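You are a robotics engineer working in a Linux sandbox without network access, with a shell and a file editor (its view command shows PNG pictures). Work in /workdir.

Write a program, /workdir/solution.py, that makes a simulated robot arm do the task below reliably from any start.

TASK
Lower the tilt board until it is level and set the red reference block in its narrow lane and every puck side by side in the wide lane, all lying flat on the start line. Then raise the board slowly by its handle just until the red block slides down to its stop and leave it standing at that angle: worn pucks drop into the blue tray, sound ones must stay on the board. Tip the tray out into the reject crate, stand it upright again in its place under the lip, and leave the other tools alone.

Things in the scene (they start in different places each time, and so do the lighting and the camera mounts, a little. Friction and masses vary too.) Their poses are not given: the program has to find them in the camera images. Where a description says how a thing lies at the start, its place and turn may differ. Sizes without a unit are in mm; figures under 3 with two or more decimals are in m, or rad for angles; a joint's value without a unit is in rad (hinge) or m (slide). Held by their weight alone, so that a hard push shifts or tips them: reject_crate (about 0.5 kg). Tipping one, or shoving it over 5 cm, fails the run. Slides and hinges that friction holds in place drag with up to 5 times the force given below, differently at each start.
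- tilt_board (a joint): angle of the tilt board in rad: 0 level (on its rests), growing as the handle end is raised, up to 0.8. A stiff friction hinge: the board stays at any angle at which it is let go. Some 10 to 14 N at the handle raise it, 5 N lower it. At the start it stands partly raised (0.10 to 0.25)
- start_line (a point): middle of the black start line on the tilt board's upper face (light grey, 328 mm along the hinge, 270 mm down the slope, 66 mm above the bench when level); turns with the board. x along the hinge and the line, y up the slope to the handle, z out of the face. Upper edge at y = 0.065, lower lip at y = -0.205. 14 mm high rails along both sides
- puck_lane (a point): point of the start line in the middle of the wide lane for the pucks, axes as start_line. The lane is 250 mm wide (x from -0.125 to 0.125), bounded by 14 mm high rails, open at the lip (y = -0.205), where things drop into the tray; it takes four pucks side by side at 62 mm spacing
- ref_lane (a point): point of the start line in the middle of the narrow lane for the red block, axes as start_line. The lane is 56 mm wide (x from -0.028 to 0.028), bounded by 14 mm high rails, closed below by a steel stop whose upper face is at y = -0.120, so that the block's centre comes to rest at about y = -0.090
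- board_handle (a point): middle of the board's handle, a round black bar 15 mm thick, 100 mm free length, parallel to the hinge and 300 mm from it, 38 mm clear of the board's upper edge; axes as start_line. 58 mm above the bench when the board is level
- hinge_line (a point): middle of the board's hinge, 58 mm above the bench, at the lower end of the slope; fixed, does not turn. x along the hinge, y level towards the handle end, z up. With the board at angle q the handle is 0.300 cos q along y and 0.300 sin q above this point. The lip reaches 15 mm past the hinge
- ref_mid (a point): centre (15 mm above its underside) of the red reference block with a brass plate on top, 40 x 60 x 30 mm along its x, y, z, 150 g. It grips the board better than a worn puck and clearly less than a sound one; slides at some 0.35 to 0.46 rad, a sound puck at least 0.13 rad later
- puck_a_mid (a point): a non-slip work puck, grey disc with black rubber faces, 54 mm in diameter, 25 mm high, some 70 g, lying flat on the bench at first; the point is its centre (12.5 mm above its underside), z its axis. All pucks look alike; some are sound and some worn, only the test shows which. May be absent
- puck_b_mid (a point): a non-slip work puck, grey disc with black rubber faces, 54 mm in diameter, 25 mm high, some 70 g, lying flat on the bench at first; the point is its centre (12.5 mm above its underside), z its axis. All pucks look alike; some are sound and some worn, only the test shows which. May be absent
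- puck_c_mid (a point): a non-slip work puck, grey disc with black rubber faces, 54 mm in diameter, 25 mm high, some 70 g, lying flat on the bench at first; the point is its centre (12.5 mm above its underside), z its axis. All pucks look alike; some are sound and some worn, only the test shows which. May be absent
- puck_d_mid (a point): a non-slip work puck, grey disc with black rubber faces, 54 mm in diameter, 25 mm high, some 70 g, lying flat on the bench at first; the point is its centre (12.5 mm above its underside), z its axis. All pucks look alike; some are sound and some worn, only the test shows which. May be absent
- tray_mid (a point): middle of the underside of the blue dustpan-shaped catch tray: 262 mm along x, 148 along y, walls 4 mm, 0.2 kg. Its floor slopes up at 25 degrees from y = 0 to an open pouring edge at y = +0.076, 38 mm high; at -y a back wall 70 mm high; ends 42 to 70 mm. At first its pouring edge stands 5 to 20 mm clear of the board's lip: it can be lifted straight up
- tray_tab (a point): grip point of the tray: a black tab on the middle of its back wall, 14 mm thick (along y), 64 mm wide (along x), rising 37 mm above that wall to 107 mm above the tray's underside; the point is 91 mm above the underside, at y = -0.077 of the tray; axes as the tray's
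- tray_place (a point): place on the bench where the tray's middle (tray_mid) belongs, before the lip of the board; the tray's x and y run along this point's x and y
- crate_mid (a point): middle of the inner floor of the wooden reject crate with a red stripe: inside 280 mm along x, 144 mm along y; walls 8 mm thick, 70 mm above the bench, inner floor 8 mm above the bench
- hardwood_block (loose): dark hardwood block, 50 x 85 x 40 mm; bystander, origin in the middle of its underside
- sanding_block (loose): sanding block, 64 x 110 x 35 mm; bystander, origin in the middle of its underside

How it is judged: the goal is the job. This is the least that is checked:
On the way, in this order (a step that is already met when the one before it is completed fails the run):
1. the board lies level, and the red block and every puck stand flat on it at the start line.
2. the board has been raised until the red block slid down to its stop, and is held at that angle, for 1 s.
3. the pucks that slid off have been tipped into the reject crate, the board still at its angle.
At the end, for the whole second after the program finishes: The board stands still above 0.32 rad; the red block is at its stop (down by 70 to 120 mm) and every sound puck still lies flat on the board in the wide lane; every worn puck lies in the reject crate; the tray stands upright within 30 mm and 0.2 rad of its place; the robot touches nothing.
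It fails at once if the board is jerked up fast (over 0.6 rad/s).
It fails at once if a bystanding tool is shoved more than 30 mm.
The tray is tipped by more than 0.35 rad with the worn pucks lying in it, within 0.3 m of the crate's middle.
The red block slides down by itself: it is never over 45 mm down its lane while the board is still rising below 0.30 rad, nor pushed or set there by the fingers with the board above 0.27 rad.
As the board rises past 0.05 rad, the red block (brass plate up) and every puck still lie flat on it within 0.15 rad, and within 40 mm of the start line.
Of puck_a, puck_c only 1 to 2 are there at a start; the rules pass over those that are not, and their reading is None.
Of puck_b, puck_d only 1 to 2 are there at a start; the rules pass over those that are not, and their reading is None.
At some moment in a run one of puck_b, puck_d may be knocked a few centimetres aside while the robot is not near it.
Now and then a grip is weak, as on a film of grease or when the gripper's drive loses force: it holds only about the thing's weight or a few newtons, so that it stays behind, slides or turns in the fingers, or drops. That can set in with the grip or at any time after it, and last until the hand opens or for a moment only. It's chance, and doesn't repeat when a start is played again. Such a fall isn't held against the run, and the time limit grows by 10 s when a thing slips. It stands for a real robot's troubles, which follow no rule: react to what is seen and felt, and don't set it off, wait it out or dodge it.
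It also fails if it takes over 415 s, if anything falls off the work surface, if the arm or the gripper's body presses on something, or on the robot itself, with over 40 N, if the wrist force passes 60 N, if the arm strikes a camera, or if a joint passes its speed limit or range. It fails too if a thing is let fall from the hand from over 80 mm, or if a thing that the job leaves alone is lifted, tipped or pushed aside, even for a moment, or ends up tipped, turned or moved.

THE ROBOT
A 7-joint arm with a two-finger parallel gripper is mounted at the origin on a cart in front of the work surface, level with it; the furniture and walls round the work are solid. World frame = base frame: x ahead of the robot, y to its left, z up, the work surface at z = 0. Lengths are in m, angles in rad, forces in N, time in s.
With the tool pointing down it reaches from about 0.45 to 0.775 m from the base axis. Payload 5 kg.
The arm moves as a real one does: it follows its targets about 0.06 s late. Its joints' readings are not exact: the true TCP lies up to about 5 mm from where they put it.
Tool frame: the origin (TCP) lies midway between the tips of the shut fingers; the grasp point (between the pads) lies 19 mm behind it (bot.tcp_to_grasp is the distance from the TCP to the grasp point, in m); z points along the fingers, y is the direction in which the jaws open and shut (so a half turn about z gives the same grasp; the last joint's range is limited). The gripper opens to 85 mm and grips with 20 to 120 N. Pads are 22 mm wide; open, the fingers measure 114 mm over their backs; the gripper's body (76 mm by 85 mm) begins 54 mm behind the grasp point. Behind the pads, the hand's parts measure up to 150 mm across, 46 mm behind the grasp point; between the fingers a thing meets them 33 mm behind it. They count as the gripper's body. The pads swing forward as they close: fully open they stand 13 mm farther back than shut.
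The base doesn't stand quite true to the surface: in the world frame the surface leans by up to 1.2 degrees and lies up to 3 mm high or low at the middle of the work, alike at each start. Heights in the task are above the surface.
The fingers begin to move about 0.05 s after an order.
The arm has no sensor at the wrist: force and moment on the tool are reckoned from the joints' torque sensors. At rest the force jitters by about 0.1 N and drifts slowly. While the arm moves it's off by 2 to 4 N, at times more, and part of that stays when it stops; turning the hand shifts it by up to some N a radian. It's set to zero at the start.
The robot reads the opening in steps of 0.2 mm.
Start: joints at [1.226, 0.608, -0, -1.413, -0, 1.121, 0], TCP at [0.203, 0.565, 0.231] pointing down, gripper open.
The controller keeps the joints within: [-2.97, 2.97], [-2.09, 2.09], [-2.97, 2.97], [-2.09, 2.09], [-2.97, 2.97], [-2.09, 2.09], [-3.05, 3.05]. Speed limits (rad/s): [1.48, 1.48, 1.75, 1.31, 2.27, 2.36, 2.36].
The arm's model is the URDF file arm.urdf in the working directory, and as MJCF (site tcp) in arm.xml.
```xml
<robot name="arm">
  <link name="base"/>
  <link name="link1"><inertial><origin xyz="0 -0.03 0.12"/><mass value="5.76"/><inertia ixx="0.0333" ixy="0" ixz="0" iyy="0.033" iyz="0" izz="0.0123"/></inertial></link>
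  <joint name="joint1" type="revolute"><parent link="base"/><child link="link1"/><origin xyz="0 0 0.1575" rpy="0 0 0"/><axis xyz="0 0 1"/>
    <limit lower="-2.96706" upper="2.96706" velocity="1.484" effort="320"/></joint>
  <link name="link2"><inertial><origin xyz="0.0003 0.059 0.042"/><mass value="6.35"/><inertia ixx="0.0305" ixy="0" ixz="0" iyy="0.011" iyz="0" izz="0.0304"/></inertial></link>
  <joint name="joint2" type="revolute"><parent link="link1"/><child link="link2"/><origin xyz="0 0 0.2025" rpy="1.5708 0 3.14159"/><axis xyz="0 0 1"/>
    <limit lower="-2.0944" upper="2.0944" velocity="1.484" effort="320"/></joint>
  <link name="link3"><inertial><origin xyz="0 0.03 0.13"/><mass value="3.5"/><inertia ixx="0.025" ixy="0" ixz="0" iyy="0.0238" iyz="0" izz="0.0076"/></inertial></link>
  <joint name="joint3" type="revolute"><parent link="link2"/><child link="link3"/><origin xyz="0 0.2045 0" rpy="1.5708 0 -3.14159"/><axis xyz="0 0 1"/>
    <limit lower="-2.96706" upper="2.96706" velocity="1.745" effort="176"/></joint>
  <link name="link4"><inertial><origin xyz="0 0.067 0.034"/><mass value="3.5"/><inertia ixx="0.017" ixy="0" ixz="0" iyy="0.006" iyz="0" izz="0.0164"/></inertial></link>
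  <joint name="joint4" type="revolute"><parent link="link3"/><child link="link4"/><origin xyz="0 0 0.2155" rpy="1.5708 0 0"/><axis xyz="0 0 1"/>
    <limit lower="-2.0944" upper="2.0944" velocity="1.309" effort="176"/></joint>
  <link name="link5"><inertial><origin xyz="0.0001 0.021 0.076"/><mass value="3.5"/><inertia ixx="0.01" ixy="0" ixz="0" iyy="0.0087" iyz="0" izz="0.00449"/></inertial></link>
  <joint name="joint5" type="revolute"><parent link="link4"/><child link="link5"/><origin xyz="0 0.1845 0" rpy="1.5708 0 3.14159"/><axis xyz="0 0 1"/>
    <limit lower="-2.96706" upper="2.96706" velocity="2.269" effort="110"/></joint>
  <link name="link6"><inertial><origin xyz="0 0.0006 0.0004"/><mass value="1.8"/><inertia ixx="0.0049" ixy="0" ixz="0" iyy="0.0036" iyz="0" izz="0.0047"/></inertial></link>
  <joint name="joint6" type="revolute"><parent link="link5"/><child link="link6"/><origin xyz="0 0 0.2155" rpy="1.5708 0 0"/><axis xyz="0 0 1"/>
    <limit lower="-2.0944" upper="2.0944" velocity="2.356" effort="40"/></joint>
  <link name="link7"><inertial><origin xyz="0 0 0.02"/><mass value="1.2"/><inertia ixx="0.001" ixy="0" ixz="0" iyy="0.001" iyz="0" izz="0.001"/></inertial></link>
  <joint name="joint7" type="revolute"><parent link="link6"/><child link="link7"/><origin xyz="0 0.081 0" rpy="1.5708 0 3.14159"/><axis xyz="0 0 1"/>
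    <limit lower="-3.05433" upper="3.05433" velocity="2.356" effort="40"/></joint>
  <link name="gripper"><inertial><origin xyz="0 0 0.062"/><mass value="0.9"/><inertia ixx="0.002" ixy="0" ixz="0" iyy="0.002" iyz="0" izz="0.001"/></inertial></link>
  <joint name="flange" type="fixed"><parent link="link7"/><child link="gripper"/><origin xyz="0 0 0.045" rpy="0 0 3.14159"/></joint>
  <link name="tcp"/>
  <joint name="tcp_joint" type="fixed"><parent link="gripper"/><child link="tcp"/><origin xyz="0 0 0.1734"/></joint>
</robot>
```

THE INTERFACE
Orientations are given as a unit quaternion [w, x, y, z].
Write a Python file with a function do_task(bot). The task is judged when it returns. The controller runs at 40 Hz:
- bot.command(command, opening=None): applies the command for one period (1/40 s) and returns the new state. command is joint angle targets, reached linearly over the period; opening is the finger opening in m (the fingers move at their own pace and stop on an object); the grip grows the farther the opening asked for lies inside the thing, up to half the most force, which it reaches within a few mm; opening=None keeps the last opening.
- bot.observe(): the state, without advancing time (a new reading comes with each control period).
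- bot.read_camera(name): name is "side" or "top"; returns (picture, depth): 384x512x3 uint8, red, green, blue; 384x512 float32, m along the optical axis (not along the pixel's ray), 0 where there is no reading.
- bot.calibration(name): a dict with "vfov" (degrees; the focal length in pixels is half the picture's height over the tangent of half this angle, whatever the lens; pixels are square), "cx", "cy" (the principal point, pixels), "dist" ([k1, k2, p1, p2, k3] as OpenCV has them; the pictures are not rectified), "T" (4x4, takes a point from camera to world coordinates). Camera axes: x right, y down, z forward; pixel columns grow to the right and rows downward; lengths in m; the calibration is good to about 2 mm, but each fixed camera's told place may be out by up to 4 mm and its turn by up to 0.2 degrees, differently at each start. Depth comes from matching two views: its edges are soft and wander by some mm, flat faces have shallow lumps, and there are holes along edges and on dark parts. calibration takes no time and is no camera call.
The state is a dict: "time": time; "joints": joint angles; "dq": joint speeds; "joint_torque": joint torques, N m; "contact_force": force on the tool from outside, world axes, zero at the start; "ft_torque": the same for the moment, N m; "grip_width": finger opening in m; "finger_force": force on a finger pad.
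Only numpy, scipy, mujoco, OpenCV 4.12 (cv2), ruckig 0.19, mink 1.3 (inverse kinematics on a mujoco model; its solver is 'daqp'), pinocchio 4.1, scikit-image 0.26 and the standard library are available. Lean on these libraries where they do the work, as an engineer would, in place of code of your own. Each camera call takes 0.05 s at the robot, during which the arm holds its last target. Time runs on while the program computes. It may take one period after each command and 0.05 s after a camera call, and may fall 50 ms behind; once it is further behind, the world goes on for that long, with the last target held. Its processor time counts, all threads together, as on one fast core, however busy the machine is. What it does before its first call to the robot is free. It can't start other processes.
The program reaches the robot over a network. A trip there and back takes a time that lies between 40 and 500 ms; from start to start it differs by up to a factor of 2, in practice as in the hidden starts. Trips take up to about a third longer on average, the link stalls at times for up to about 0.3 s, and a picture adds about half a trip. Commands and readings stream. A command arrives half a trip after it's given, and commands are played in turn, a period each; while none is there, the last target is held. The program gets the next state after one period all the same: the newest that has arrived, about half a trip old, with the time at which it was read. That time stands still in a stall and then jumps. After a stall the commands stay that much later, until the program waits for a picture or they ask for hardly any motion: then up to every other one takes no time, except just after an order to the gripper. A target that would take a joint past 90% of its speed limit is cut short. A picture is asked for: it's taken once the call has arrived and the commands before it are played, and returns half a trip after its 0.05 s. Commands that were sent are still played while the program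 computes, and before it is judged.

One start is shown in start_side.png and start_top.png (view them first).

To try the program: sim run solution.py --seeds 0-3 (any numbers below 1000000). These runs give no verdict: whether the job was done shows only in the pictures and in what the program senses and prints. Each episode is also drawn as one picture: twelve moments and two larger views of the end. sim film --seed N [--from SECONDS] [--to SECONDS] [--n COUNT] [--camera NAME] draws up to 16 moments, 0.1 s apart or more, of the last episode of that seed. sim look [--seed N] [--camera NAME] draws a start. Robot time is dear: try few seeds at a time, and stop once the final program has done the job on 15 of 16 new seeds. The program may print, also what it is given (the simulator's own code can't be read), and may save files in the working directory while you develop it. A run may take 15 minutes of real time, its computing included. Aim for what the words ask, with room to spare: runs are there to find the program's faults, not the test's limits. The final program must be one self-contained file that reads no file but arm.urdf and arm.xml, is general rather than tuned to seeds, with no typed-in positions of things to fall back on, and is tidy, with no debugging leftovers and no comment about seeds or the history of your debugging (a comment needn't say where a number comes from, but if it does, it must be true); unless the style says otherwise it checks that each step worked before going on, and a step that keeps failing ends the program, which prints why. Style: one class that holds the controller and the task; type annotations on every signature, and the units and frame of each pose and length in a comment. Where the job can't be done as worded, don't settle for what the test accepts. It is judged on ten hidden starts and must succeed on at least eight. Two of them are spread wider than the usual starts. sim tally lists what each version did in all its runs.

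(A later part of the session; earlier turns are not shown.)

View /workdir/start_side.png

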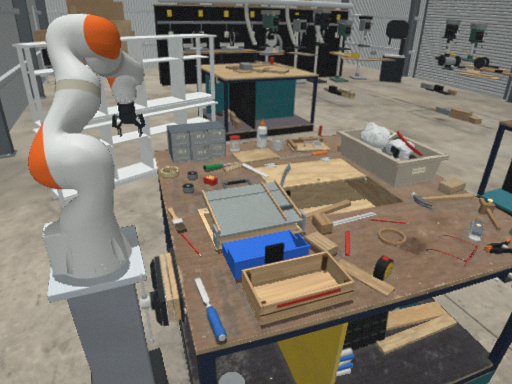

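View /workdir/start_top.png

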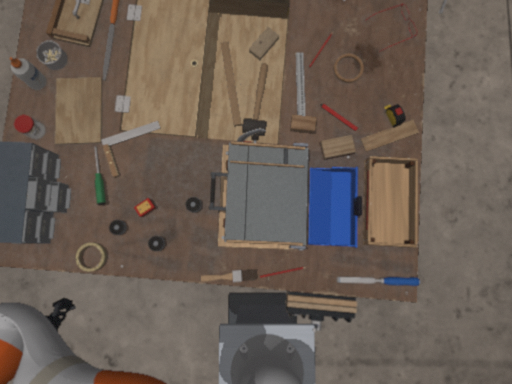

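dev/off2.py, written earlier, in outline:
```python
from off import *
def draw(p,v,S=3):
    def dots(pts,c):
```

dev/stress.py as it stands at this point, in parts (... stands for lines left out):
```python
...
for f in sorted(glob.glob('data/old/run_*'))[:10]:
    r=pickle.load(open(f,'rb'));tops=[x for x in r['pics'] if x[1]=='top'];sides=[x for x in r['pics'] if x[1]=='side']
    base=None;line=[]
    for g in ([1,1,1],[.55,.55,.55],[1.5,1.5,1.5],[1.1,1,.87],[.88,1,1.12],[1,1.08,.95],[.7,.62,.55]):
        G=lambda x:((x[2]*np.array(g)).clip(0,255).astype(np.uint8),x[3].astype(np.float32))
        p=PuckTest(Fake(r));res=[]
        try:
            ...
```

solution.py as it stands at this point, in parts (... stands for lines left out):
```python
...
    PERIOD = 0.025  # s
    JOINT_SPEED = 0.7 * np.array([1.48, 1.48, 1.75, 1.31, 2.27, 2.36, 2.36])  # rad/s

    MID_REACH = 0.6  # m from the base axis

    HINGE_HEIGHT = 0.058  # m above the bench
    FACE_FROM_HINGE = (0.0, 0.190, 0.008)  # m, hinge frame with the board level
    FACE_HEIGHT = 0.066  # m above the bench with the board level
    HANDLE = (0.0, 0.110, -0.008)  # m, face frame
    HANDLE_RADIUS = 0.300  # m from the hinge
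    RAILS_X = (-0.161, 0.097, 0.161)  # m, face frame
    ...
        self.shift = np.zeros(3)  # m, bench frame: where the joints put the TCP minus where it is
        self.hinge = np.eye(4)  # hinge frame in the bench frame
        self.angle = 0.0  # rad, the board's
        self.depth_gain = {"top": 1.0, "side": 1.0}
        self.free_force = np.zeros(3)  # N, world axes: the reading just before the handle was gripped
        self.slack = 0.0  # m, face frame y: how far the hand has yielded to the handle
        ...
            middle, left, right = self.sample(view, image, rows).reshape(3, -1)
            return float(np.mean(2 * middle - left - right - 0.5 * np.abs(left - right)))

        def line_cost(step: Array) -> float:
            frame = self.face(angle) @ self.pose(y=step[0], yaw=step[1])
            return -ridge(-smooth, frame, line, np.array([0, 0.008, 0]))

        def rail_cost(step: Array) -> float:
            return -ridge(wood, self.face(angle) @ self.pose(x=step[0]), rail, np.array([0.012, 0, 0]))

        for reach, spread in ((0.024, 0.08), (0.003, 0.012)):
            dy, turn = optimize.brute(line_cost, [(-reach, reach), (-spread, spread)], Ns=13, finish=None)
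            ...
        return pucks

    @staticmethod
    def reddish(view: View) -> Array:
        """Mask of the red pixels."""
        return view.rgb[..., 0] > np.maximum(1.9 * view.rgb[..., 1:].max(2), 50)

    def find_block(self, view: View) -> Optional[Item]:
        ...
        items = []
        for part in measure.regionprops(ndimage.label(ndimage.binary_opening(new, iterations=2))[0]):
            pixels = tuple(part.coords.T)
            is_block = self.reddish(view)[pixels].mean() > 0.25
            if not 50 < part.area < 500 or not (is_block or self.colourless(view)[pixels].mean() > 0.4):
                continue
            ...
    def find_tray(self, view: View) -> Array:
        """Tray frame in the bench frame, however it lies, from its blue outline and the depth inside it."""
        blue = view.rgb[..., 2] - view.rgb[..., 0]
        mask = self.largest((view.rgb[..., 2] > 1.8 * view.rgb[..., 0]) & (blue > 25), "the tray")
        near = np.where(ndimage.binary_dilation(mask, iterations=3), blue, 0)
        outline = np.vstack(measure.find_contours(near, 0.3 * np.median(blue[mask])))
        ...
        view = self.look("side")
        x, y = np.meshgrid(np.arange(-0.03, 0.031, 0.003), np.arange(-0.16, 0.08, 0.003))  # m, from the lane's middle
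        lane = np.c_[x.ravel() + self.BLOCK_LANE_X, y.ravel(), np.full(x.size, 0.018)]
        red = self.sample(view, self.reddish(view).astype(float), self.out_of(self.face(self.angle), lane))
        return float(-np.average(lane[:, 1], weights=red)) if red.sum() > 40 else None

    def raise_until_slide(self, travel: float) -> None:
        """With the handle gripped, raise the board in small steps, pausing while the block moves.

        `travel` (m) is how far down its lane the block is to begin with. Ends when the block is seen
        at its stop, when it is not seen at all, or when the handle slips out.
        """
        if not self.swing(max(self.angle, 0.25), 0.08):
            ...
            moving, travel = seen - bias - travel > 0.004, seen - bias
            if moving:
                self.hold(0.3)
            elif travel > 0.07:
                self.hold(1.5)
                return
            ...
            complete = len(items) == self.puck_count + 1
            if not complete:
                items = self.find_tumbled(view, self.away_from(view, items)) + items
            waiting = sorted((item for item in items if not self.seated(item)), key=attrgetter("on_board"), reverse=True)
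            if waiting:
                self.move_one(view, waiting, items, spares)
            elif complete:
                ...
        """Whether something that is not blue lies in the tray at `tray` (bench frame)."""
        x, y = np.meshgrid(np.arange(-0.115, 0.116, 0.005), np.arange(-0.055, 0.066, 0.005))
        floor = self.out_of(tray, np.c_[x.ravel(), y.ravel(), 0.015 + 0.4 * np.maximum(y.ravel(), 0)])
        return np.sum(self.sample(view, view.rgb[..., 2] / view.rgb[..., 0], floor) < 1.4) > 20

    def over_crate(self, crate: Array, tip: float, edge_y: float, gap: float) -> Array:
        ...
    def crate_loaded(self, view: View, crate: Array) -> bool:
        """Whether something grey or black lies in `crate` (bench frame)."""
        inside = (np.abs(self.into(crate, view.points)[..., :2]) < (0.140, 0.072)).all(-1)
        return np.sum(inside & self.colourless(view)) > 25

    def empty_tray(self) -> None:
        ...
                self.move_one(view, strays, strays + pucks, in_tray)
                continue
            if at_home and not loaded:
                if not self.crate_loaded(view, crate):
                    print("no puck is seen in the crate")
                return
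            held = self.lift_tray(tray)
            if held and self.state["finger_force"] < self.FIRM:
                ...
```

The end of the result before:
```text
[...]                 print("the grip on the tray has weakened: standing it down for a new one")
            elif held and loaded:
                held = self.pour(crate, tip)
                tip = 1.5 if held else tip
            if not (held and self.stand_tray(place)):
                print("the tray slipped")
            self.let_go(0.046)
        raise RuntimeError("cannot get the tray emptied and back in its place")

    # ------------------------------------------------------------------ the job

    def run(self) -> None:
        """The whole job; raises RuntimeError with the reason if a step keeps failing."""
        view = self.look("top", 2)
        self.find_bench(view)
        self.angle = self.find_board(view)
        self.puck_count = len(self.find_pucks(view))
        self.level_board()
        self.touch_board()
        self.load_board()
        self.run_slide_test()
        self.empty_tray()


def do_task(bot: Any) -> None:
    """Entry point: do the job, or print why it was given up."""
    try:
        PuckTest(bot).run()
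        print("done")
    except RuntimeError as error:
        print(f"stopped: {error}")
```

```bash
cd /workdir; cat > dev/col.py <<'E'
from off2 import *
out=[]
for f in sorted(glob.glob('data/old/run_*'))[:10]:
    r=pickle.load(open(f,'rb'));tops=[x for x in r['pics'] if x[1]=='top'];sides=[x for x in r['pics'] if x[1]=='side']
    p=PuckTest(Fake(r));r['top']=[x[2:4] for x in tops[:2]];v=p.look('top',2);p.find_bench(v);p.angle=p.find_board(v)
    S=lambda v,P:np.array([p.sample(v,v.rgb[...,k],np.array(P)).mean() for k in range(3)])
    n=lambda c:(c/c[1]).round(2)[[0,2]]
    b=S(v,p.out_of(p.face(p.angle),[[0,-.08,0]]));h=S(v,[p.out_of(k.frame,[0,0,.025]) for k in p.find_pucks(v)]);m=np.median(v.rgb,(0,1))
    x=sides[0];r['side']=[(x[2],x[3].astype(np.float32))];p.angle=x[4];w=p.look('side')
    X,Y=np.meshgrid(np.arange(-0.03, 0.031, 0.003), np.arange(-0.16, 0.08, 0.003));lane=p.out_of(p.face(p.angle),np.c_[X.ravel()+.129,Y.ravel(),X.ravel()*0+.018])
    red=p.sample(w,1-w.rgb[...,1:].max(2)/w.rgb[...,0],lane)
    print(f[-12:-4],'board',n(b),int(b[1]),'hub',n(h),'median',n(m),int(m[1]),'side med',n(np.median(w.rgb,(0,1))),[int((red>t).sum()) for t in (.2,.25,.3,.35,.4,.474,.55)])
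    out.append(cv2.resize(w.rgb[150:225,245:315,::-1].clip(0,255).astype(np.uint8),None,fx=4,fy=4))
cv2.imwrite('/tmp/a.png',np.vstack([np.hstack(out[:5]),np.hstack(out[5:])]))
E
python3 dev/col.py
```

View /tmp/a.png

```text
4004_286 board [1.03 0.98] 135 hub [1.03 0.99] median [1.14 0.9 ] 102 side med [1.09 0.88] [439, 385, 323, 277, 251, 206, 91]
4030_420 board [1.02 0.96] 142 hub [1.02 0.97] median [1.16 0.92] 101 side med [1.17 0.83] [459, 406, 359, 298, 269, 217, 93]
4040_345 board [1.05 0.98] 138 hub [1.03 0.97] median [1.15 0.91] 97 side med [1.09 0.86] [386, 339, 300, 261, 236, 222, 180]
4127_153 board [0.99 0.99] 124 hub [0.99 1.04] median [1.15 0.91] 88 side med [1.14 0.89] [474, 419, 372, 313, 287, 250, 211]
4130_289 board [1.01 0.98] 118 hub [1.02 0.98] median [1.12 0.9 ] 108 side med [1.11 0.88] [420, 387, 357, 299, 270, 233, 199]
4164_319 board [1.03 1.  ] 142 hub [1.05 1.02] median [1.12 0.88] 110 side med [1.12 0.87] [494, 416, 330, 258, 200, 52, 0]
4285_284 board [1.01 1.04] 137 hub [1.03 1.04] median [1.12 0.9 ] 103 side med [1.07 0.89] [505, 443, 397, 329, 283, 255, 212]
4286_357 board [1.06 0.97] 117 hub [1.01 0.98] median [1.13 0.85] 106 side med [1.16 0.88] [520, 426, 381, 320, 271, 240, 199]
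4304_342 board [0.98 0.99] 144 hub [1.01 1.03] median [1.15 0.9 ] 100 side med [1.09 0.87] [456, 411, 361, 304, 259, 220, 156]
4305_457 board [1.01 1.02] 118 hub [0.98 1.  ] median [1.14 0.91] 92 side med [1.03 0.91] [396, 346, 282, 250, 225, 175, 73]
```

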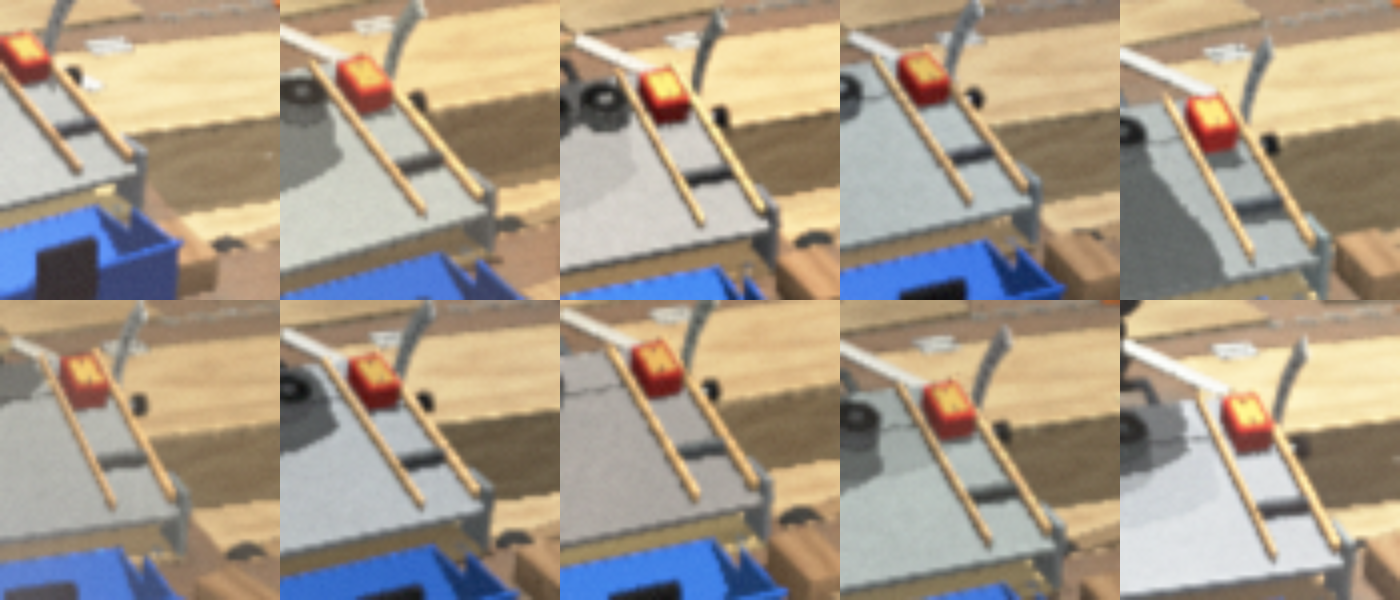

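```bash
cd /workdir; python3 - <<'E'
s=open('solution.py').read()
def rep(a,b):
    global s
    assert s.count(a)==1,(s.count(a),a)
    s=s.replace(a,b)
rep("    FACE_HEIGHT = 0.066  # m above the bench with the board level\n","")
rep("\n\n    MID_REACH = 0.6  # m from the base axis","\n    MID_REACH = 0.6  # m from the base axis to the middle of the work")
rep('{"top": 1.0, "side": 1.0}','{"top": 1.0, "side": 1.0}  # true depth over depth read')
rep('''    def reddish(view: View) -> Array:
        """Mask of the red pixels."""
        return view.rgb[..., 0] > np.maximum(1.9 * view.rgb[..., 1:].max(2), 50)''','''    def redness(view: View) -> Array:
        """How red each pixel is: 0 for grey, about 0.25 for wood and 0.6 for the block."""
        return 1 - view.rgb[..., 1:].max(2) / view.rgb[..., 0]''')
rep("self.reddish(view)[pixels].mean() > 0.25","np.mean(self.redness(view)[pixels] > 0.42) > 0.25")
rep('''        red = self.sample(view, self.reddish(view).astype(float), self.out_of(self.face(self.angle), lane))
        return float(-np.average(lane[:, 1], weights=red)) if red.sum() > 40 else None''','''        red = self.sample(view, self.redness(view), self.out_of(self.face(self.angle), lane))
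        peak = np.percentile(red, 97)
        if peak < 0.3:
            return None
        return float(-np.average(lane[:, 1], weights=(red / peak - 0.65).clip(0, 0.2)))''')
rep("elif travel > 0.07:","elif travel > 0.055:")
rep("""Ends when the block is seen
        at its stop, when""","""Ends when the block has slid
        down and lies still, when""")
rep("(view.rgb[..., 2] > 1.8 * view.rgb[..., 0]) & (blue > 25)","(view.rgb[..., 2] > 1.35 * view.rgb[..., 0]) & (blue > 20)")
rep('''        return np.sum(self.sample(view, view.rgb[..., 2] / view.rgb[..., 0], floor) < 1.4) > 20''','''        blueness = self.sample(view, 1 - view.rgb[..., 0] / view.rgb[..., 2], floor)
        return bool(np.sum(blueness < 0.4 * np.median(blueness)) > 20)''')
rep("return np.sum(inside & self.colourless(view)) > 25","return bool(np.sum(inside & self.colourless(view)) > 25)")
rep('''                if not self.crate_loaded(view, crate):
                    print("no puck is seen in the crate")
''','''                sound = sum(puck.on_board for puck in pucks)
                if sound < self.puck_count and not self.crate_loaded(view, crate):
                    raise RuntimeError("the pucks that slid off are not seen in the crate")
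                print(f"{sound} of {self.puck_count} pucks stayed on the board")
''')
rep('''        def line_cost(step: Array) -> float:
''','''        def line_cost(step: Array) -> float:
            """Misfit of the start line with the face moved up the slope (m) and turned (rad) by `step`."""
''')
rep('''        def rail_cost(step: Array) -> float:
''','''        def rail_cost(step: Array) -> float:
            """Misfit of the middle rail with the face moved along the hinge by `step` (m)."""
''')
rep('''            waiting = sorted((item for item in items if not self.seated(item)), key=attrgetter("on_board"), reverse=True)
''','''            waiting = [item for item in items if not self.seated(item)]
            waiting.sort(key=attrgetter("on_board"), reverse=True)  # these may be in the way of the rest
''')
open('solution.py','w').write(s)
s=open('dev/stress.py').read()
s=s.replace("[1.1,1,.87],[.88,1,1.12],[1,1.08,.95],[.7,.62,.55]","[1.06,1,.94],[.94,1,1.06],[1,1.06,.97],[.8,.8,.8]").replace("(x[2]*np.array(g))","(x[2]*np.array(g)+30*(g[0]==.8))")
open('dev/stress.py','w').write(s)
E
python3 dev/stress.py; sed -n 258,440p solution.py; awk 'length>120' solution.py; grep -h find_pucks data/log_4304_342.txt | tail -2
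```

```bash
cd /workdir; sed -n 440,840p solution.py
```

```text
4004_286.pkl ['0.0@0', '0.4@16', '2.1@16', '0.7@16', '1.7@0', '0.4@16', '1.1@22']
4030_420.pkl ['0.0@0', '0.1@14', '1.7@23', '0.3@1', '0.5@11', '0.6@11', '0.6@23']
4040_345.pkl ['0.0@0', '0.3@14', '0.9@22', '1.9@16', '0.4@1', '0.2@0', '1.7@16']
4127_153.pkl ['0.0@0', '2.7@13', '0.6@23', '0.5@16', '0.5@14', '0.4@14', "ERR7 'NoneType' object has no attribute 'frame'"]
4130_289.pkl ['0.0@0', '0.2@14', '1.1@22', '0.3@14', '1.0@0', '0.5@16', '0.7@23']
4164_319.pkl ['0.0@0', '0.1@14', '2.0@23', '0.5@16', '0.6@22', '0.6@22', "ERR7 'NoneType' object has no attribute 'frame'"]
4285_284.pkl ['0.0@0', '0.1@8', '0.6@23', '0.7@16', '0.3@9', '0.7@16', '1.1@23']
4286_357.pkl ['0.0@0', '0.5@14', '0.6@23', '0.3@23', '0.3@16', '0.3@14', '0.9@23']
4304_342.pkl ['0.0@0', '2.0@16', '1.8@16', '2.1@16', '1.8@16', '1.8@16', '2.2@16']
4305_457.pkl ['0.0@0', '0.8@14', '2.2@23', '0.3@23', '1.4@0', '2.1@16', '1.7@0']
        Its `frame` (bench frame) is under its middle, on the board or the bench; `excess` (m) is
        how much higher the depth shows its top than if it lay flat there.
        """
        face = self.face(self.angle)
        x, y, _ = self.meet(view, pixel, face, size[2])
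        row, column = np.round(pixel).astype(int)
        patch = view.points[row - 3:row + 4, column - 3:column + 4].reshape(-1, 3)
        patch = patch[np.isfinite(patch[:, 2])]
        on_board = abs(x) < 0.164 and -0.205 < y < 0.065
        support = face if on_board else np.eye(4)
        excess = float(np.median(self.into(support, patch)[:, 2])) - size[2] if len(patch) > 5 else 0.0
        raised = excess if excess > 0.01 else 0.0
        x, y, _ = self.meet(view, pixel, support, size[2] + raised)
        return Item(frame=support @ self.pose(x, y, raised), size=size, on_board=on_board, excess=excess,
                    tumbled=False, spots=[])

    def find_pucks(self, view: View) -> list[Item]:
        """The pucks that show a face: a grey hub in a black ring."""
        smooth = cv2.GaussianBlur(view.rgb.max(2), (0, 0), 0.7)
        turns = np.linspace(0, 2 * np.pi, 12, endpoint=False)
        around = np.round(5.3 * np.c_[np.cos(turns), np.sin(turns)]).astype(int)
        light = np.median(smooth)
        hubs = (smooth == ndimage.maximum_filter(smooth, 5)) & (ndimage.minimum_filter(smooth, 9) < 0.6 * smooth)
        pucks = []
        for hub in np.argwhere((hubs & self.colourless(view))[8:-8, 8:-8]) + 8:
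            ring = np.sort(smooth[tuple((hub + around).T)])
            level = smooth[tuple(hub)]
            if ring[-3] > 0.65 * min(level, light) or ring[-1] > 0.9 * level:
                continue
            patch = smooth[hub[0] - 3:hub[0] + 4, hub[1] - 3:hub[1] + 4]
            centre = hub - 3 + ndimage.center_of_mass(np.maximum(patch - (level + 2 * ring[5]) / 3, 0))
            puck = self.item_at(view, centre, self.PUCK_SIZE)
            spot = puck.frame[:3, 3]
            new = all(np.linalg.norm(spot - other.frame[:3, 3]) > 0.01 for other in pucks)
            if new and spot[0] > 0.25 and np.hypot(*spot[:2]) < 0.9 and -0.015 < puck.excess < (0.045 if puck.on_board else 0.07):
                pucks.append(puck)
        return pucks

    @staticmethod
    def redness(view: View) -> Array:
        """How red each pixel is: 0 for grey, about 0.25 for wood and 0.6 for the block."""
        return 1 - view.rgb[..., 1:].max(2) / view.rgb[..., 0]

    def find_block(self, view: View) -> Optional[Item]:
        """The red block, if it shows its brass plate: a yellow patch with a red border."""
        red, green, blue = np.moveaxis(view.rgb, 2, 0)
        yellow = green - blue
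        labels, _ = ndimage.label(ndimage.binary_opening((green > 0.62 * red) & (blue < 0.7 * green)))
        best, best_border = None, 0.25
        for part in measure.regionprops(labels):
            top, left, bottom, right = part.bbox
            if not 45 < part.area < 300 or min(top, left) < 3:
                continue
            window = np.s_[top - 3:bottom + 3, left - 3:right + 3]
            plate = ndimage.binary_fill_holes(labels[window] == part.label)
            border = np.mean((red[window] > 1.7 * green[window])[ndimage.binary_dilation(plate, iterations=2) & ~plate])
            if border < best_border:
                continue
            weight = (yellow[window] / np.median(yellow[window][plate]) - 0.25).clip(0, 0.5)
            moments = cv2.moments(weight * ndimage.binary_dilation(plate))
            centre = np.array([top, left]) - 3 + np.array([moments["m01"], moments["m10"]]) / moments["m00"]
            block = self.item_at(view, centre, self.BLOCK_SIZE)
            pixel = np.array([self.meet(view, centre + step, block.frame, block.size[2])[:2] for step in np.eye(2)])
            spread = [[moments["mu02"], moments["mu11"]], [moments["mu11"], moments["mu20"]]]
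            x, y = np.linalg.eigh(pixel.T @ spread @ pixel)[1][:, 1]  # the plate's long way
            block.frame = block.frame @ self.pose(yaw=np.arctan2(y, x) % np.pi - np.pi / 2)
            if np.hypot(*block.frame[:2, 3]) < 0.9 and -0.02 < block.excess < 0.075:
                best, best_border = block, border
        return best

    def away_from(self, view: View, items: Sequence[Item]) -> Array:
        """Mask of the pixels that show nothing of `items`."""
        mask = np.ones(view.grey.shape, bool)
        for item in items:
            mask &= ~(np.linalg.norm(view.points[..., :2] - item.frame[:2, 3], axis=2) < np.hypot(*item.size[:2]) / 2)
        return mask

    def find_tumbled(self, view: View, where: Array) -> list[Item]:
        """Pucks on edge and the block on its side or back, as new lumps within the mask `where`.

        Such an item's y axis is the long way of its footprint, and its frame is put so that a grasp
        takes it at half height.
        """
        x, y, z = np.moveaxis(view.points, 2, 0)
        new = ndimage.binary_closing(z - self.empty_heights > 0.016) & np.isfinite(z)
        new &= where & (z < 0.14) & (x > 0.3) & (np.hypot(x, y) < 0.85)
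        items = []
        for part in measure.regionprops(ndimage.label(ndimage.binary_opening(new, iterations=2))[0]):
            pixels = tuple(part.coords.T)
            is_block = np.mean(self.redness(view)[pixels] > 0.42) > 0.25
            if not 50 < part.area < 500 or not (is_block or self.colourless(view)[pixels].mean() > 0.4):
                continue
            points = view.points[pixels]
            top = np.percentile(points[:, 2], 90)
            support = np.median(self.empty_heights[pixels])
            points = points[points[:, 2] > (top + support) / 2, :2]
            along = np.linalg.eigh(np.cov(points.T))[1][:, 1]
            length = (0.060 if top - support < 0.05 else 0.040) if is_block else 0.054
            base = support + max(0.0, (top - support if is_block else 0.054) / 2 - 0.017)
            frame = self.pose(*points.mean(0), base, np.arctan2(along[1], along[0]) % np.pi - np.pi / 2)
            items.append(Item(frame=frame, size=(0.035, length, top - base), on_board=support > 0.04,
                              excess=0.0, tumbled=True, spots=[]))
        return items

    def find_crate(self, view: View) -> Array:
        """Crate frame in the bench frame, from the height of its rim round its low floor."""
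        cell, half = 0.005, 36  # m; cells
        height = np.nan_to_num(view.points[..., 2], nan=0.05).clip(0, self.CRATE_HEIGHT)
        height[view.rgb[..., 2] > 0.9 * view.rgb[..., 0]] = 0  # only wood counts
        # Seen from above at the rim's height, over the bench beyond the lip; m, hinge frame
        x, y = np.meshgrid(np.arange(-0.4, 0.4, cell), np.arange(-0.65, 0.0, cell))
        grid = np.c_[x.ravel(), y.ravel(), np.full(x.size, self.CRATE_HEIGHT - self.HINGE_HEIGHT)]
        relief = self.sample(view, height, self.out_of(self.hinge, grid)).reshape(x.shape).astype(np.float32)
        u, v = np.meshgrid(*[cell * np.arange(-half, half + 1)] * 2)
        fits = []
        for turn in np.arange(-0.8, 0.8, 0.025):
            along, across = u * np.cos(turn) + v * np.sin(turn), v * np.cos(turn) - u * np.sin(turn)
            outside = np.maximum(np.abs(along) - self.CRATE_HALF[0], np.abs(across) - self.CRATE_HALF[1])
            rim, flank = np.exp(-(outside / 0.006) ** 2), np.exp(-(outside / 0.02) ** 2)
            pattern = (rim / rim.sum() - flank / flank.sum()).astype(np.float32)
            _, score, _, (column, row) = cv2.minMaxLoc(cv2.matchTemplate(relief, pattern, cv2.TM_CCORR))
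            fits.append((score, x[0, column + half], y[row + half, 0], turn))
        score, crate_x, crate_y, turn = max(fits)
        if score < 0.008:
            raise RuntimeError("cannot see the crate")
        return self.hinge @ self.pose(crate_x, crate_y, -self.HINGE_HEIGHT, turn)

    def find_tray(self, view: View) -> Array:
        """Tray frame in the bench frame, however it lies, from its blue outline and the depth inside it."""
        blue = view.rgb[..., 2] - view.rgb[..., 0]
        mask = self.largest((view.rgb[..., 2] > 1.35 * view.rgb[..., 0]) & (blue > 20), "the tray")
        near = np.where(ndimage.binary_dilation(mask, iterations=3), blue, 0)
        outline = np.vstack(measure.find_contours(near, 0.3 * np.median(blue[mask])))
        rays = np.stack([ndimage.map_coordinates(view.camera.rays[..., k], outline.T, order=1) for k in (0, 1)], 1)
        turns = np.linspace(0, 2 * np.pi, 32, endpoint=False)
        ways = np.array([np.cos(turns), np.sin(turns)])
        extent = (rays @ ways).max(0)
        points = view.points[ndimage.binary_erosion(mask, iterations=4) & np.isfinite(view.points[..., 2])][::8]
        if len(points) < 20:
            raise RuntimeError("cannot see enough of the tray")

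        def frame_of(values: Array) -> Array:
            """Pose (bench frame) from x, y, yaw and, if given, z, pitch and roll."""
            x, y, heading, z, pitch, roll = np.pad(values, (0, 6 - len(values)))
            frame = self.pose(x, y, z)
            frame[:3, :3] = Rotation.from_euler("ZXY", [heading, pitch, roll]).as_matrix()
            return frame

        def misfit(values: Array) -> Array:
            """Gaps (m) between the tray at that pose and what is seen."""
            frame = frame_of(values)
            corners = self.into(view.pose, self.out_of(frame, self.TRAY_CORNERS))
            edges = (((corners[:, :2] / corners[:, 2:]) @ ways).max(0) - extent) * corners[:, 2].mean()
            x, y, z = self.into(frame, points).T
            floor = z - 0.004 - np.maximum(y, 0) * 0.45
            gaps = np.abs([floor, y + 0.072, np.abs(x) - 0.129]).min(0)
            return np.r_[edges, 0.3 * gaps]

        middle = points.mean(0)
        long_way = np.linalg.svd(points[:, :2] - middle[:2], full_matrices=False)[2][0]
        fits = [optimize.least_squares(misfit, [*middle[:2], np.arctan2(*(sign * long_way[::-1])),
                                                middle[2] - 0.012, pitch, 0], loss="soft_l1", f_scale=0.002,
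                                       x_scale=[1, 1, 8, 1, 10, 8], max_nfev=25)
                for sign in (1, -1) for pitch in (0.0, -0.7)]
        fits.sort(key=attrgetter("cost"))
        for fit in fits:
            values = fit.x
            if abs(values[3]) < 0.01 and np.abs(values[4:]).max() < 0.12:  # it stands on the bench
                values = optimize.least_squares(misfit, values[:3], loss="soft_l1", f_scale=0.002).x
            tab = self.out_of(frame_of(values), np.linspace([-0.02, 0, 0.008], [0.02, 0, 0.008], 5) + self.TAB)
            if np.median(self.sample(view, view.rgb.max(2), tab)) < 0.85 * np.median(view.grey):
                return frame_of(values)
        raise RuntimeError("cannot make out the tray's tab")

    # ------------------------------------------------------------------ arm

    def tool_at(self, joints: Array) -> Array:
        """Tool pose (bench frame) at `joints` (rad)."""
        self.fk.update(joints)
        world = self.fk.get_transform_frame_to_world("tcp", "site").as_matrix()
        return self.moved(np.linalg.inv(self.bench) @ world, -self.shift)

    def target(self) -> Array:
            if new and spot[0] > 0.25 and np.hypot(*spot[:2]) < 0.9 and -0.015 < puck.excess < (0.045 if puck.on_board else 0.07):
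 226.0 find_pucks pk0 w40.0 ff0 B[26.1 -0.7] e3 w[ 528.  -236.4] e4 B[-95.9  -0. ] e2
 258.9 find_pucks pk0 w46.0 ff0 B[26.1 -0.7] e2 B[-96.   0.] e0
```

```text
    def target(self) -> Array:
        """Tool pose (bench frame) last commanded."""
        return self.tool_at(self.joints)

    def measured(self) -> Array:
        """Tool pose (bench frame) in the newest reading."""
        return self.tool_at(self.state["joints"])

    def force(self) -> Array:
        """Force on the tool (N, world axes) in the newest reading."""
        return np.array(self.state["contact_force"])

    def solve(self, tool: Array, start: Array) -> Optional[Array]:
        """Joints (rad) near `start` that put the tool at a pose (bench frame); None if out of reach."""
        self.ik.update(start)
        self.tool_task.set_target(mink.SE3.from_matrix(self.bench @ self.moved(tool, self.shift)))
        for _ in range(40):
            speed = mink.solve_ik(self.ik, [self.tool_task, self.elbow_task], 1.0, "daqp", 1e-3, limits=self.limits)
            self.ik.integrate_inplace(speed * min(1.0, 0.3 / (np.abs(speed).max() + 1e-9)), 1.0)
            if np.linalg.norm(self.tool_task.compute_error(self.ik)) < 5e-5:
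                break
        return self.ik.q if np.linalg.norm(self.tool_task.compute_error(self.ik)) < 2e-3 else None

    def send(self, joints: Array, opening: Optional[float] = None) -> None:
        """One control period towards `joints` (rad), with a finger opening (m) if given."""
        self.joints = joints
        self.state = self.bot.command(joints, opening)

    def step_to(self, tool: Array) -> None:
        """One control period towards a nearby tool pose (bench frame)."""
        joints = self.solve(tool, self.joints)
        if joints is None:
            raise RuntimeError("a pose is out of reach")
        self.send(joints)

    def hold(self, seconds: float, opening: Optional[float] = None) -> None:
        """Stand still, with a finger opening (m) if given."""
        for _ in range(max(1, round(seconds / self.PERIOD))):
            self.send(self.joints, opening)
            opening = None

    def settle(self) -> None:
        """Wait until the readings show the arm at rest on its target."""
        for _ in range(80):
            self.hold(self.PERIOD)
            if np.abs(self.state["joints"] - self.joints).max() < 0.003 and np.abs(self.state["dq"]).max() < 0.006:
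                return

    def profile(self, speed: float, acceleration: float) -> Array:
        """A smooth run from 0 to 1, one value each period, within limits per s and per s^2."""
        wish = ruckig.InputParameter(1)
        wish.current_position, wish.target_position = [0.0], [1.0]
        wish.max_velocity, wish.max_acceleration, wish.max_jerk = [speed], [acceleration], [8 * acceleration]
        run = ruckig.Trajectory(1)
        ruckig.Ruckig(1).calculate(wish, run)
        times = np.linspace(0, run.duration, int(run.duration / self.PERIOD) + 2)[1:]
        return np.array([run.at_time(t)[0][0] for t in times])

    def line(self, start: Array, end: Array) -> list[Array]:
        """Poses close together from `start` to `end` (bench frame), on a way that curves round the base."""
        a, b = (np.array([np.hypot(x, y), np.arctan2(y, x), z]) for x, y, z in (start[:3, 3], end[:3, 3]))
        turn = Rotation.from_matrix(start[:3, :3].T @ end[:3, :3]).as_rotvec()
        count = 2 + int(max(np.linalg.norm(end[:3, 3] - start[:3, 3]) / 0.01, np.linalg.norm(turn) / 0.04))
        poses = []
        for part in np.linspace(0, 1, count):
            radius, bearing, z = a + part * (b - a)
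            poses.append(self.pose(radius * np.cos(bearing), radius * np.sin(bearing), z))
            poses[-1][:3, :3] = start[:3, :3] @ Rotation.from_rotvec(part * turn).as_matrix()
        return poses

    def plan(self, poses: Sequence[Array]) -> Optional[Array]:
        """Joints (rad) for a chain of tool poses (bench frame), on from the present ones; None if out of reach."""
        path = [self.joints]
        for tool in poses:
            path.append(self.solve(tool, path[-1]))
            if path[-1] is None:
                return None
        return np.array(path[1:])

    def follow(self, poses: Sequence[Array], speed: float, min_width: float = -1.0) -> bool:
        """Run through evenly spaced tool poses (bench frame) at up to `speed` (m/s).

        Stops and gives False if the fingers close to less than `min_width` (m) on the way.
        """
        path = self.plan(poses)
        if path is None:
            raise RuntimeError(f"cannot reach {np.round(poses[-1][:3, 3], 3)}")
        steps = np.diff(poses, axis=0)
        turn = np.linalg.norm(steps[:, :3, :3], axis=(1, 2)).sum() / np.sqrt(2)
        span = max(np.linalg.norm(steps[:, :3, 3], axis=1).sum(), 0.25 * turn, 1e-4)
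        joint_time = (np.abs(np.diff(path, axis=0)) / self.JOINT_SPEED).max() * len(steps)
        spline = interpolate.CubicSpline(np.linspace(0, 1, len(path)), path)
        for joints in spline(self.profile(1 / max(span / speed, joint_time), min(0.8, 4 * speed) / span)):
            if self.state["grip_width"] < min_width:
                return False
            self.send(joints)
        return True

    def move(self, tool: Array, speed: float = 0.35, min_width: float = -1.0) -> bool:
        """Go to a tool pose (bench frame); the rest as in `follow`."""
        return self.follow(self.line(self.target(), tool), speed, min_width)

    def back(self, tool: Array, distance: float) -> Array:
        """A tool pose drawn back along the fingers by `distance` (m)."""
        return tool @ self.pose(z=-distance)

    def overhead(self, tool: Array) -> Array:
        """A tool pose (bench frame), raised if need be to pass over the board and all that is on it."""
        height = self.HINGE_HEIGHT + self.HANDLE_RADIUS * np.sin(self.angle) + 0.078
        return self.moved(tool, [0, 0, max(0.0, height - tool[2, 3])])

    def travel(self, tool: Array, speed: float = 0.35) -> None:
        """Up, across and down to a tool pose (bench frame)."""
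        for stop in (self.overhead(self.target()), self.overhead(tool), tool):
            if np.abs(stop - self.target()).max() > 0.001:
                self.move(stop, speed)

    def creep(self, end: Array, speed: float, threshold: float) -> Optional[Array]:
        """Feel towards a nearby tool pose (bench frame) at `speed` (m/s).

        Gives the pose at which the way was barred by `threshold` (N), or None if it was free.
        The readings come late and the arm is stiff, so the speed sets how hard it touches.
        """
        self.settle()
        self.hold(0.1)
        start, rest = self.target(), self.force()
        way = end[:3, 3] - start[:3, 3]
        length = np.linalg.norm(way)
        way /= length
        gone, waited, read_at = 0.0, 0.0, None
        while waited < 1.0:
            if (rest - self.force()) @ way > threshold:
                touch = self.measured()
                self.move(self.moved(start, way * ((touch[:3, 3] - start[:3, 3]) @ way)), 0.05)
                return touch
            if (end[:3, 3] - self.measured()[:3, 3]) @ way < 0.0003:
                break
            if self.state["time"] != read_at:  # no advance while the link stalls
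                read_at = self.state["time"]
                waited += self.PERIOD * (gone == length)
                gone = min(length, gone + speed * self.PERIOD)
            self.step_to(self.moved(start, gone * way))
        return None

    def fingers(self, opening: float) -> float:
        """Send the fingers to `opening` (m) and wait until they are there or stopped; gives the width (m)."""
        self.hold(self.PERIOD, opening)
        last, since = self.state["grip_width"], self.state["time"]
        for _ in range(100):
            self.hold(self.PERIOD)
            width = self.state["grip_width"]
            if abs(width - last) > 0.0003:
                last, since = width, self.state["time"]
            pressing = width > opening and self.state["finger_force"] > 0.5
            if abs(width - opening) < 0.001 or (pressing and self.state["time"] - since > 0.3):
                break
        return self.state["grip_width"]

    def grip(self, width: float) -> bool:
        """Close firmly on a thing `width` (m) wide, anew if the grip feels weak; False if it is not there."""
        for last_try in (False, False, True):
            for opening in np.arange(min(self.state["grip_width"], width + 0.012), width - 0.003, -0.0005):
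                self.hold(self.PERIOD, opening)  # slowly, as the pads press the thing down while they close
            self.hold(0.4, width - self.SQUEEZE)
            if abs(self.fingers(width - self.SQUEEZE) - width) > 0.005:
                return False
            if self.state["finger_force"] > self.FIRM or last_try:
                break
            print(f"the grip feels weak ({self.state['finger_force']:.0f} N)")
            self.fingers(width + 0.008)
        return True

    def ease_grip(self, width: float, force: float) -> bool:
        """Loosen the grip on a thing `width` (m) wide to about `force` (N) a pad, so that it slides
        rather than jams if it lands early. False if there is nothing between the fingers."""
        opening, pressing = self.state["grip_width"], self.state["finger_force"]
        stiffness = np.clip(pressing / max(width - opening, 1e-4), 25e3, 60e3)  # N/m
        for _ in range(6):
            if pressing < 1.4 * force:
                break
            opening += (pressing - force) / stiffness
            self.hold(0.9, opening)
            pressing = self.state["finger_force"]
        return self.state["grip_width"] > width - 0.005 and pressing > 0.2

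    def survey(self, frames: int = 1) -> View:
        """Take the arm out of the way and look from above."""
        self.travel(self.tool_at(self.park_joints))
        return self.look("top", frames)

    # ------------------------------------------------------------------ the board

    def handle_grasp(self) -> Array:
        """Tool pose (bench frame) with the handle between the pads, at the board's present angle."""
        return self.face(self.angle) @ self.pose(*self.HANDLE) @ self.pose(y=self.slack, z=-0.014) @ self.DOWN

    def handle_push(self) -> float:
        """Force (N) of the handle on the hand, away from the hinge."""
        return float((self.force() - self.free_force) @ self.face(self.angle)[:3, 1])

    def grip_handle(self) -> bool:
        """Close slowly round the handle, centre the hand on it by feel, and grip."""
        self.slack, opening = 0.0, 0.040
        self.hold(self.PERIOD, opening)
        self.travel(self.back(self.handle_grasp(), 0.05))
        self.move(self.handle_grasp(), 0.06)
        self.settle()
        self.hold(0.2)
        self.free_force = self.force()
        for _ in range(300):
            push, width = self.handle_push(), self.state["grip_width"]
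            if abs(push) > 3:
                yielded = (self.measured()[:3, 3] - self.target()[:3, 3]) @ self.face(self.angle)[:3, 1]
                self.slack = yielded + np.sign(push) * max(0.0, width - self.BAR_WIDTH) / 2
                self.move(self.handle_grasp(), 0.05)
                break
            if width < self.BAR_WIDTH + 0.001:
                break
            opening = max(self.BAR_WIDTH, width - 0.004, opening - 0.008 * self.PERIOD)
            self.hold(self.PERIOD, opening)
        if not self.grip(self.BAR_WIDTH):
            return False
        self.slack += self.handle_push() / self.SIDE_STIFFNESS
        self.move(self.handle_grasp(), 0.05)
        self.shift += self.slack * self.face(self.angle)[:3, 1]
        self.slack = 0.0
        self.settle()
        return True

    def swing(self, angle: float, rate: float) -> bool:
        """Turn the board by its handle to `angle` (rad) at up to `rate` (rad/s); False if the handle slips out."""
        start, span = self.angle, abs(angle - self.angle) + 1e-4
        for part in self.profile(rate / span, 0.4 / span):
            if self.state["grip_width"] < self.BAR_LOST:
                return False
            if np.linalg.norm(self.force() - self.free_force) > 55:
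                raise RuntimeError("the board is jammed")
            push = self.handle_push()
            self.slack += (push - np.clip(push, -4, 4)) / self.SIDE_STIFFNESS * self.PERIOD / 1.5
            self.angle = start + part * (angle - start)
            self.step_to(self.handle_grasp())
        return True

    def let_go(self, opening: float) -> None:
        """Open to `opening` (m) and draw the fingers back."""
        self.fingers(opening)
        self.move(self.back(self.target(), 0.05), 0.15)

    def level_board(self) -> None:
        """Lower the board until it is felt to land on its rests and seen to be level."""
        for _ in range(4):
            if self.grip_handle() and self.swing(min(self.angle, 0.012), 0.1):
                self.creep(self.back(self.target(), -0.009), 0.0012, 8.0)
            self.let_go(0.040)
            view = self.survey()
            self.angle = self.board_angle(view)
            if self.angle < 0.015:
                self.angle = 0.0
                return
            print(f"the board is still at {self.angle:.3f} rad")
        raise RuntimeError("the board will not come down level")

    def touch_board(self) -> None:
        """Touch the level face and the middle rail with shut fingers to match the arm to the camera."""
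        face = self.face(0.0)
        contact_x = self.RAILS_X[1] - 0.004 - 0.011  # m, face frame: less half the rail and half a pad
        spot = face @ self.pose(x=contact_x - 0.014) @ self.DOWN
        self.hold(self.PERIOD, 0.0)
        self.travel(self.back(spot, 0.04))
        self.move(self.back(spot, 0.010), 0.06)
        touch = self.creep(self.back(spot, -0.012), 0.0015, 5.0)
        if touch is None:
            raise RuntimeError("cannot feel the board's face")
        self.shift += self.into(face, touch[:3, 3])[2] * face[:3, 2]
        self.move(self.back(spot, 0.005), 0.05)
        touch = self.creep(self.back(spot, 0.005) @ self.pose(x=0.028), 0.004, 5.0)
        if touch is None:
            raise RuntimeError("cannot feel the middle rail")
        self.shift += (self.into(face, touch[:3, 3])[0] - contact_x) * face[:3, 0]
        self.move(self.back(spot, 0.02), 0.1)

    def block_from_side(self) -> Optional[float]:
        """How far (m) down the narrow lane the side camera sees its red; None if it sees none."""
        view = self.look("side")
        x, y = np.meshgrid(np.arange(-0.03, 0.031, 0.003), np.arange(-0.16, 0.08, 0.003))  # m, from the lane's middle
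        lane = np.c_[x.ravel() + self.BLOCK_LANE_X, y.ravel(), np.full(x.size, 0.018)]
        red = self.sample(view, self.redness(view), self.out_of(self.face(self.angle), lane))
        peak = np.percentile(red, 97)
        if peak < 0.3:
            return None
        return float(-np.average(lane[:, 1], weights=(red / peak - 0.65).clip(0, 0.2)))

    def raise_until_slide(self, travel: float) -> None:
        """With the handle gripped, raise the board in small steps, pausing while the block moves.

        `travel` (m) is how far down its lane the block is to begin with. Ends when the block has slid
        down and lies still, when it is not seen at all, or when the handle slips out.
        """
        if not self.swing(max(self.angle, 0.25), 0.08):
            return
        seen = self.block_from_side()
        bias = 0.0 if seen is None else np.clip(seen - travel, -0.02, 0.02)  # m, of the side view
        held = self.swing(max(self.angle + 0.012, 0.32), 0.05)
        while held and self.angle < 0.6:
            seen = self.block_from_side()
            if seen is None:
                return
            moving, travel = seen - bias - travel > 0.004, seen - bias
            if moving:
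                self.hold(0.3)
            elif travel > 0.055:
                self.hold(1.5)
                return
            else:
                held = self.swing(self.angle + 0.012, 0.05)
                self.hold(0.3)

    def run_slide_test(self) -> None:
        """Raise the board just until the red block has slid to its stop, and leave it there."""
        travel = 0.0  # m down the lane
        for _ in range(6):
            if self.grip_handle():
                self.raise_until_slide(travel)
            self.let_go(0.040)
            view = self.survey()
            self.angle = self.board_angle(view)
            block = self.find_block(view)
            if block is None or not block.on_board:
                raise RuntimeError("the red block is no longer seen on the board")
            travel = -self.into(self.face(self.angle), block.frame[:3, 3])[1]
            print(f"board at {self.angle:.3f} rad, red block {1000 * travel:.0f} mm down its lane")
            if travel > 0.082:
                return
            if self.angle > 0.58:
                break
        raise RuntimeError("the red block does not slide to its stop")

    # ------------------------------------------------------------------ pucks and block

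    def grasp(self, lean: float) -> Array:
        """Tool pose in the frame under a thing: jaws along y, the hand leaned by `lean` (rad) towards x."""
        turn = self.pose(z=0.017)
        turn[:3, :3] = Rotation.from_euler("y", lean).as_matrix()
        return turn @ self.pose(z=-0.013 + 0.011 * abs(np.sin(lean))) @ self.DOWN

    def obstacles(self, view: View, item: Item, others: Sequence[Item]) -> Array:
        """Points (m, bench frame) round `item` that the hand has to miss."""
        seen = self.into(item.frame, view.points.reshape(-1, 3))
        seen = seen[(np.abs(seen[:, :2]).max(1) < 0.14) & (seen[:, 2] > 0.010)]
        if item.size == self.PUCK_SIZE:
            outside = np.hypot(seen[:, 0], seen[:, 1]) - item.size[0] / 2
        else:
            outside = (np.abs(seen[:, :2]) - np.array(item.size[:2]) / 2).max(1)
        points = [self.out_of(item.frame, seen[(outside > 0.012) | (seen[:, 2] > item.size[2] + 0.02)])]
        # The depth misses thin and dark things, so those that are known are added; m, face frame.
        edges = [((x + side, -0.19, 0.014), (x + side, 0.06, 0.014)) for x in self.RAILS_X for side in (-0.004, 0.004)]
        edges += [((-0.062, y, z), (0.062, y, z)) for y, z in ((0.118, -0.008), (0.113, 0.0))]
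        edges += [((x, 0.065, 0.0), (x, 0.118, 0.0)) for x in (-0.062, 0.062)]
        points += [self.out_of(self.face(self.angle), np.linspace(a, b, 50)) for a, b in edges]
        turns = np.linspace(0, 2 * np.pi, 36)
        circle = np.c_[np.cos(turns), np.sin(turns)]
        for other in others:
            outline = circle if other.size == self.PUCK_SIZE else circle / np.abs(circle).max(1, keepdims=True)
            points.append(self.out_of(other.frame, np.c_[outline / 2, np.ones(len(turns))] * other.size))
        return np.vstack(points)

    def clearance(self, tool: Array, width: float, obstacles: Array) -> float:
        """Least gap (m) to `obstacles` of the hand that comes straight in to `tool` to grip `width` (m)."""
        x, y, z = self.into(tool, obstacles).T
        x, y = np.abs(x), np.abs(y)
        # Fingers, links, knuckles and body: half thickness, inner and outer half span, front end; m, tool frame
        parts = ((0.011, width / 2, width / 2 + 0.026, -0.003), (0.020, 0.0, 0.068, -0.040),
                 (0.020, 0.0, 0.076, -0.055), (0.038, 0.0, 0.043, -0.072))
        return min(float(np.max([x - half, inner - y, y - outer, z - front], 0).min())
                   for half, inner, outer, front in parts)

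    def ways_to_grip(self, item: Item) -> list[tuple[float, float, float, bool]]:
        """Turn (rad, about the item's z), lean (rad) and width (m) of each grasp, and whether the
        thing can be set on the start line with it."""
        ahead = self.yaw(self.hinge) - self.yaw(item.frame)
        if item.tumbled:
            return [(k * np.pi, lean, item.size[1], False)
                    for k in (-1, 0, 1) if abs(k * np.pi - ahead) < 2.0 for lean in (-0.55, 0.6)]
        if item.size == self.PUCK_SIZE:
            return [(ahead + turn, lean, item.size[0], abs(lean) < 0.5)
                    for turn in np.linspace(-np.pi / 2, np.pi / 2, 19) for lean in (0.0, -0.3, 0.3, -0.6, 0.6)]
        return [(k * np.pi / 2, lean, item.size[1 - k % 2], k % 2 == 0 and lean == self.BLOCK_LEAN)
                for k in range(-4, 5) if abs(k * np.pi / 2 - ahead) < 2.0
                for lean in (self.BLOCK_LEAN, 0.0, 0.3, -0.6, 0.6)]

    def choose_transfer(self, item: Item, obstacles: Array, goal: Array, spare: Array) -> Optional[Transfer]:
        """The roomiest way in reach to move `item` to `goal`, or else to `spare` for another grasp.

        All is in the bench frame. Gives the tool poses `start` and `end` and the grip's `width` (m).
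        A tumbled thing is rolled on the way, so that it falls onto its next side.
        """
        transfers = []
        for turn, lean, width, direct in self.ways_to_grip(item):
            start = item.frame @ self.pose(yaw=turn) @ self.grasp(lean)
            if item.tumbled:
                crosswise = self.pose(*spare[:3, 3], self.yaw(self.hinge) + np.pi / 2)
```

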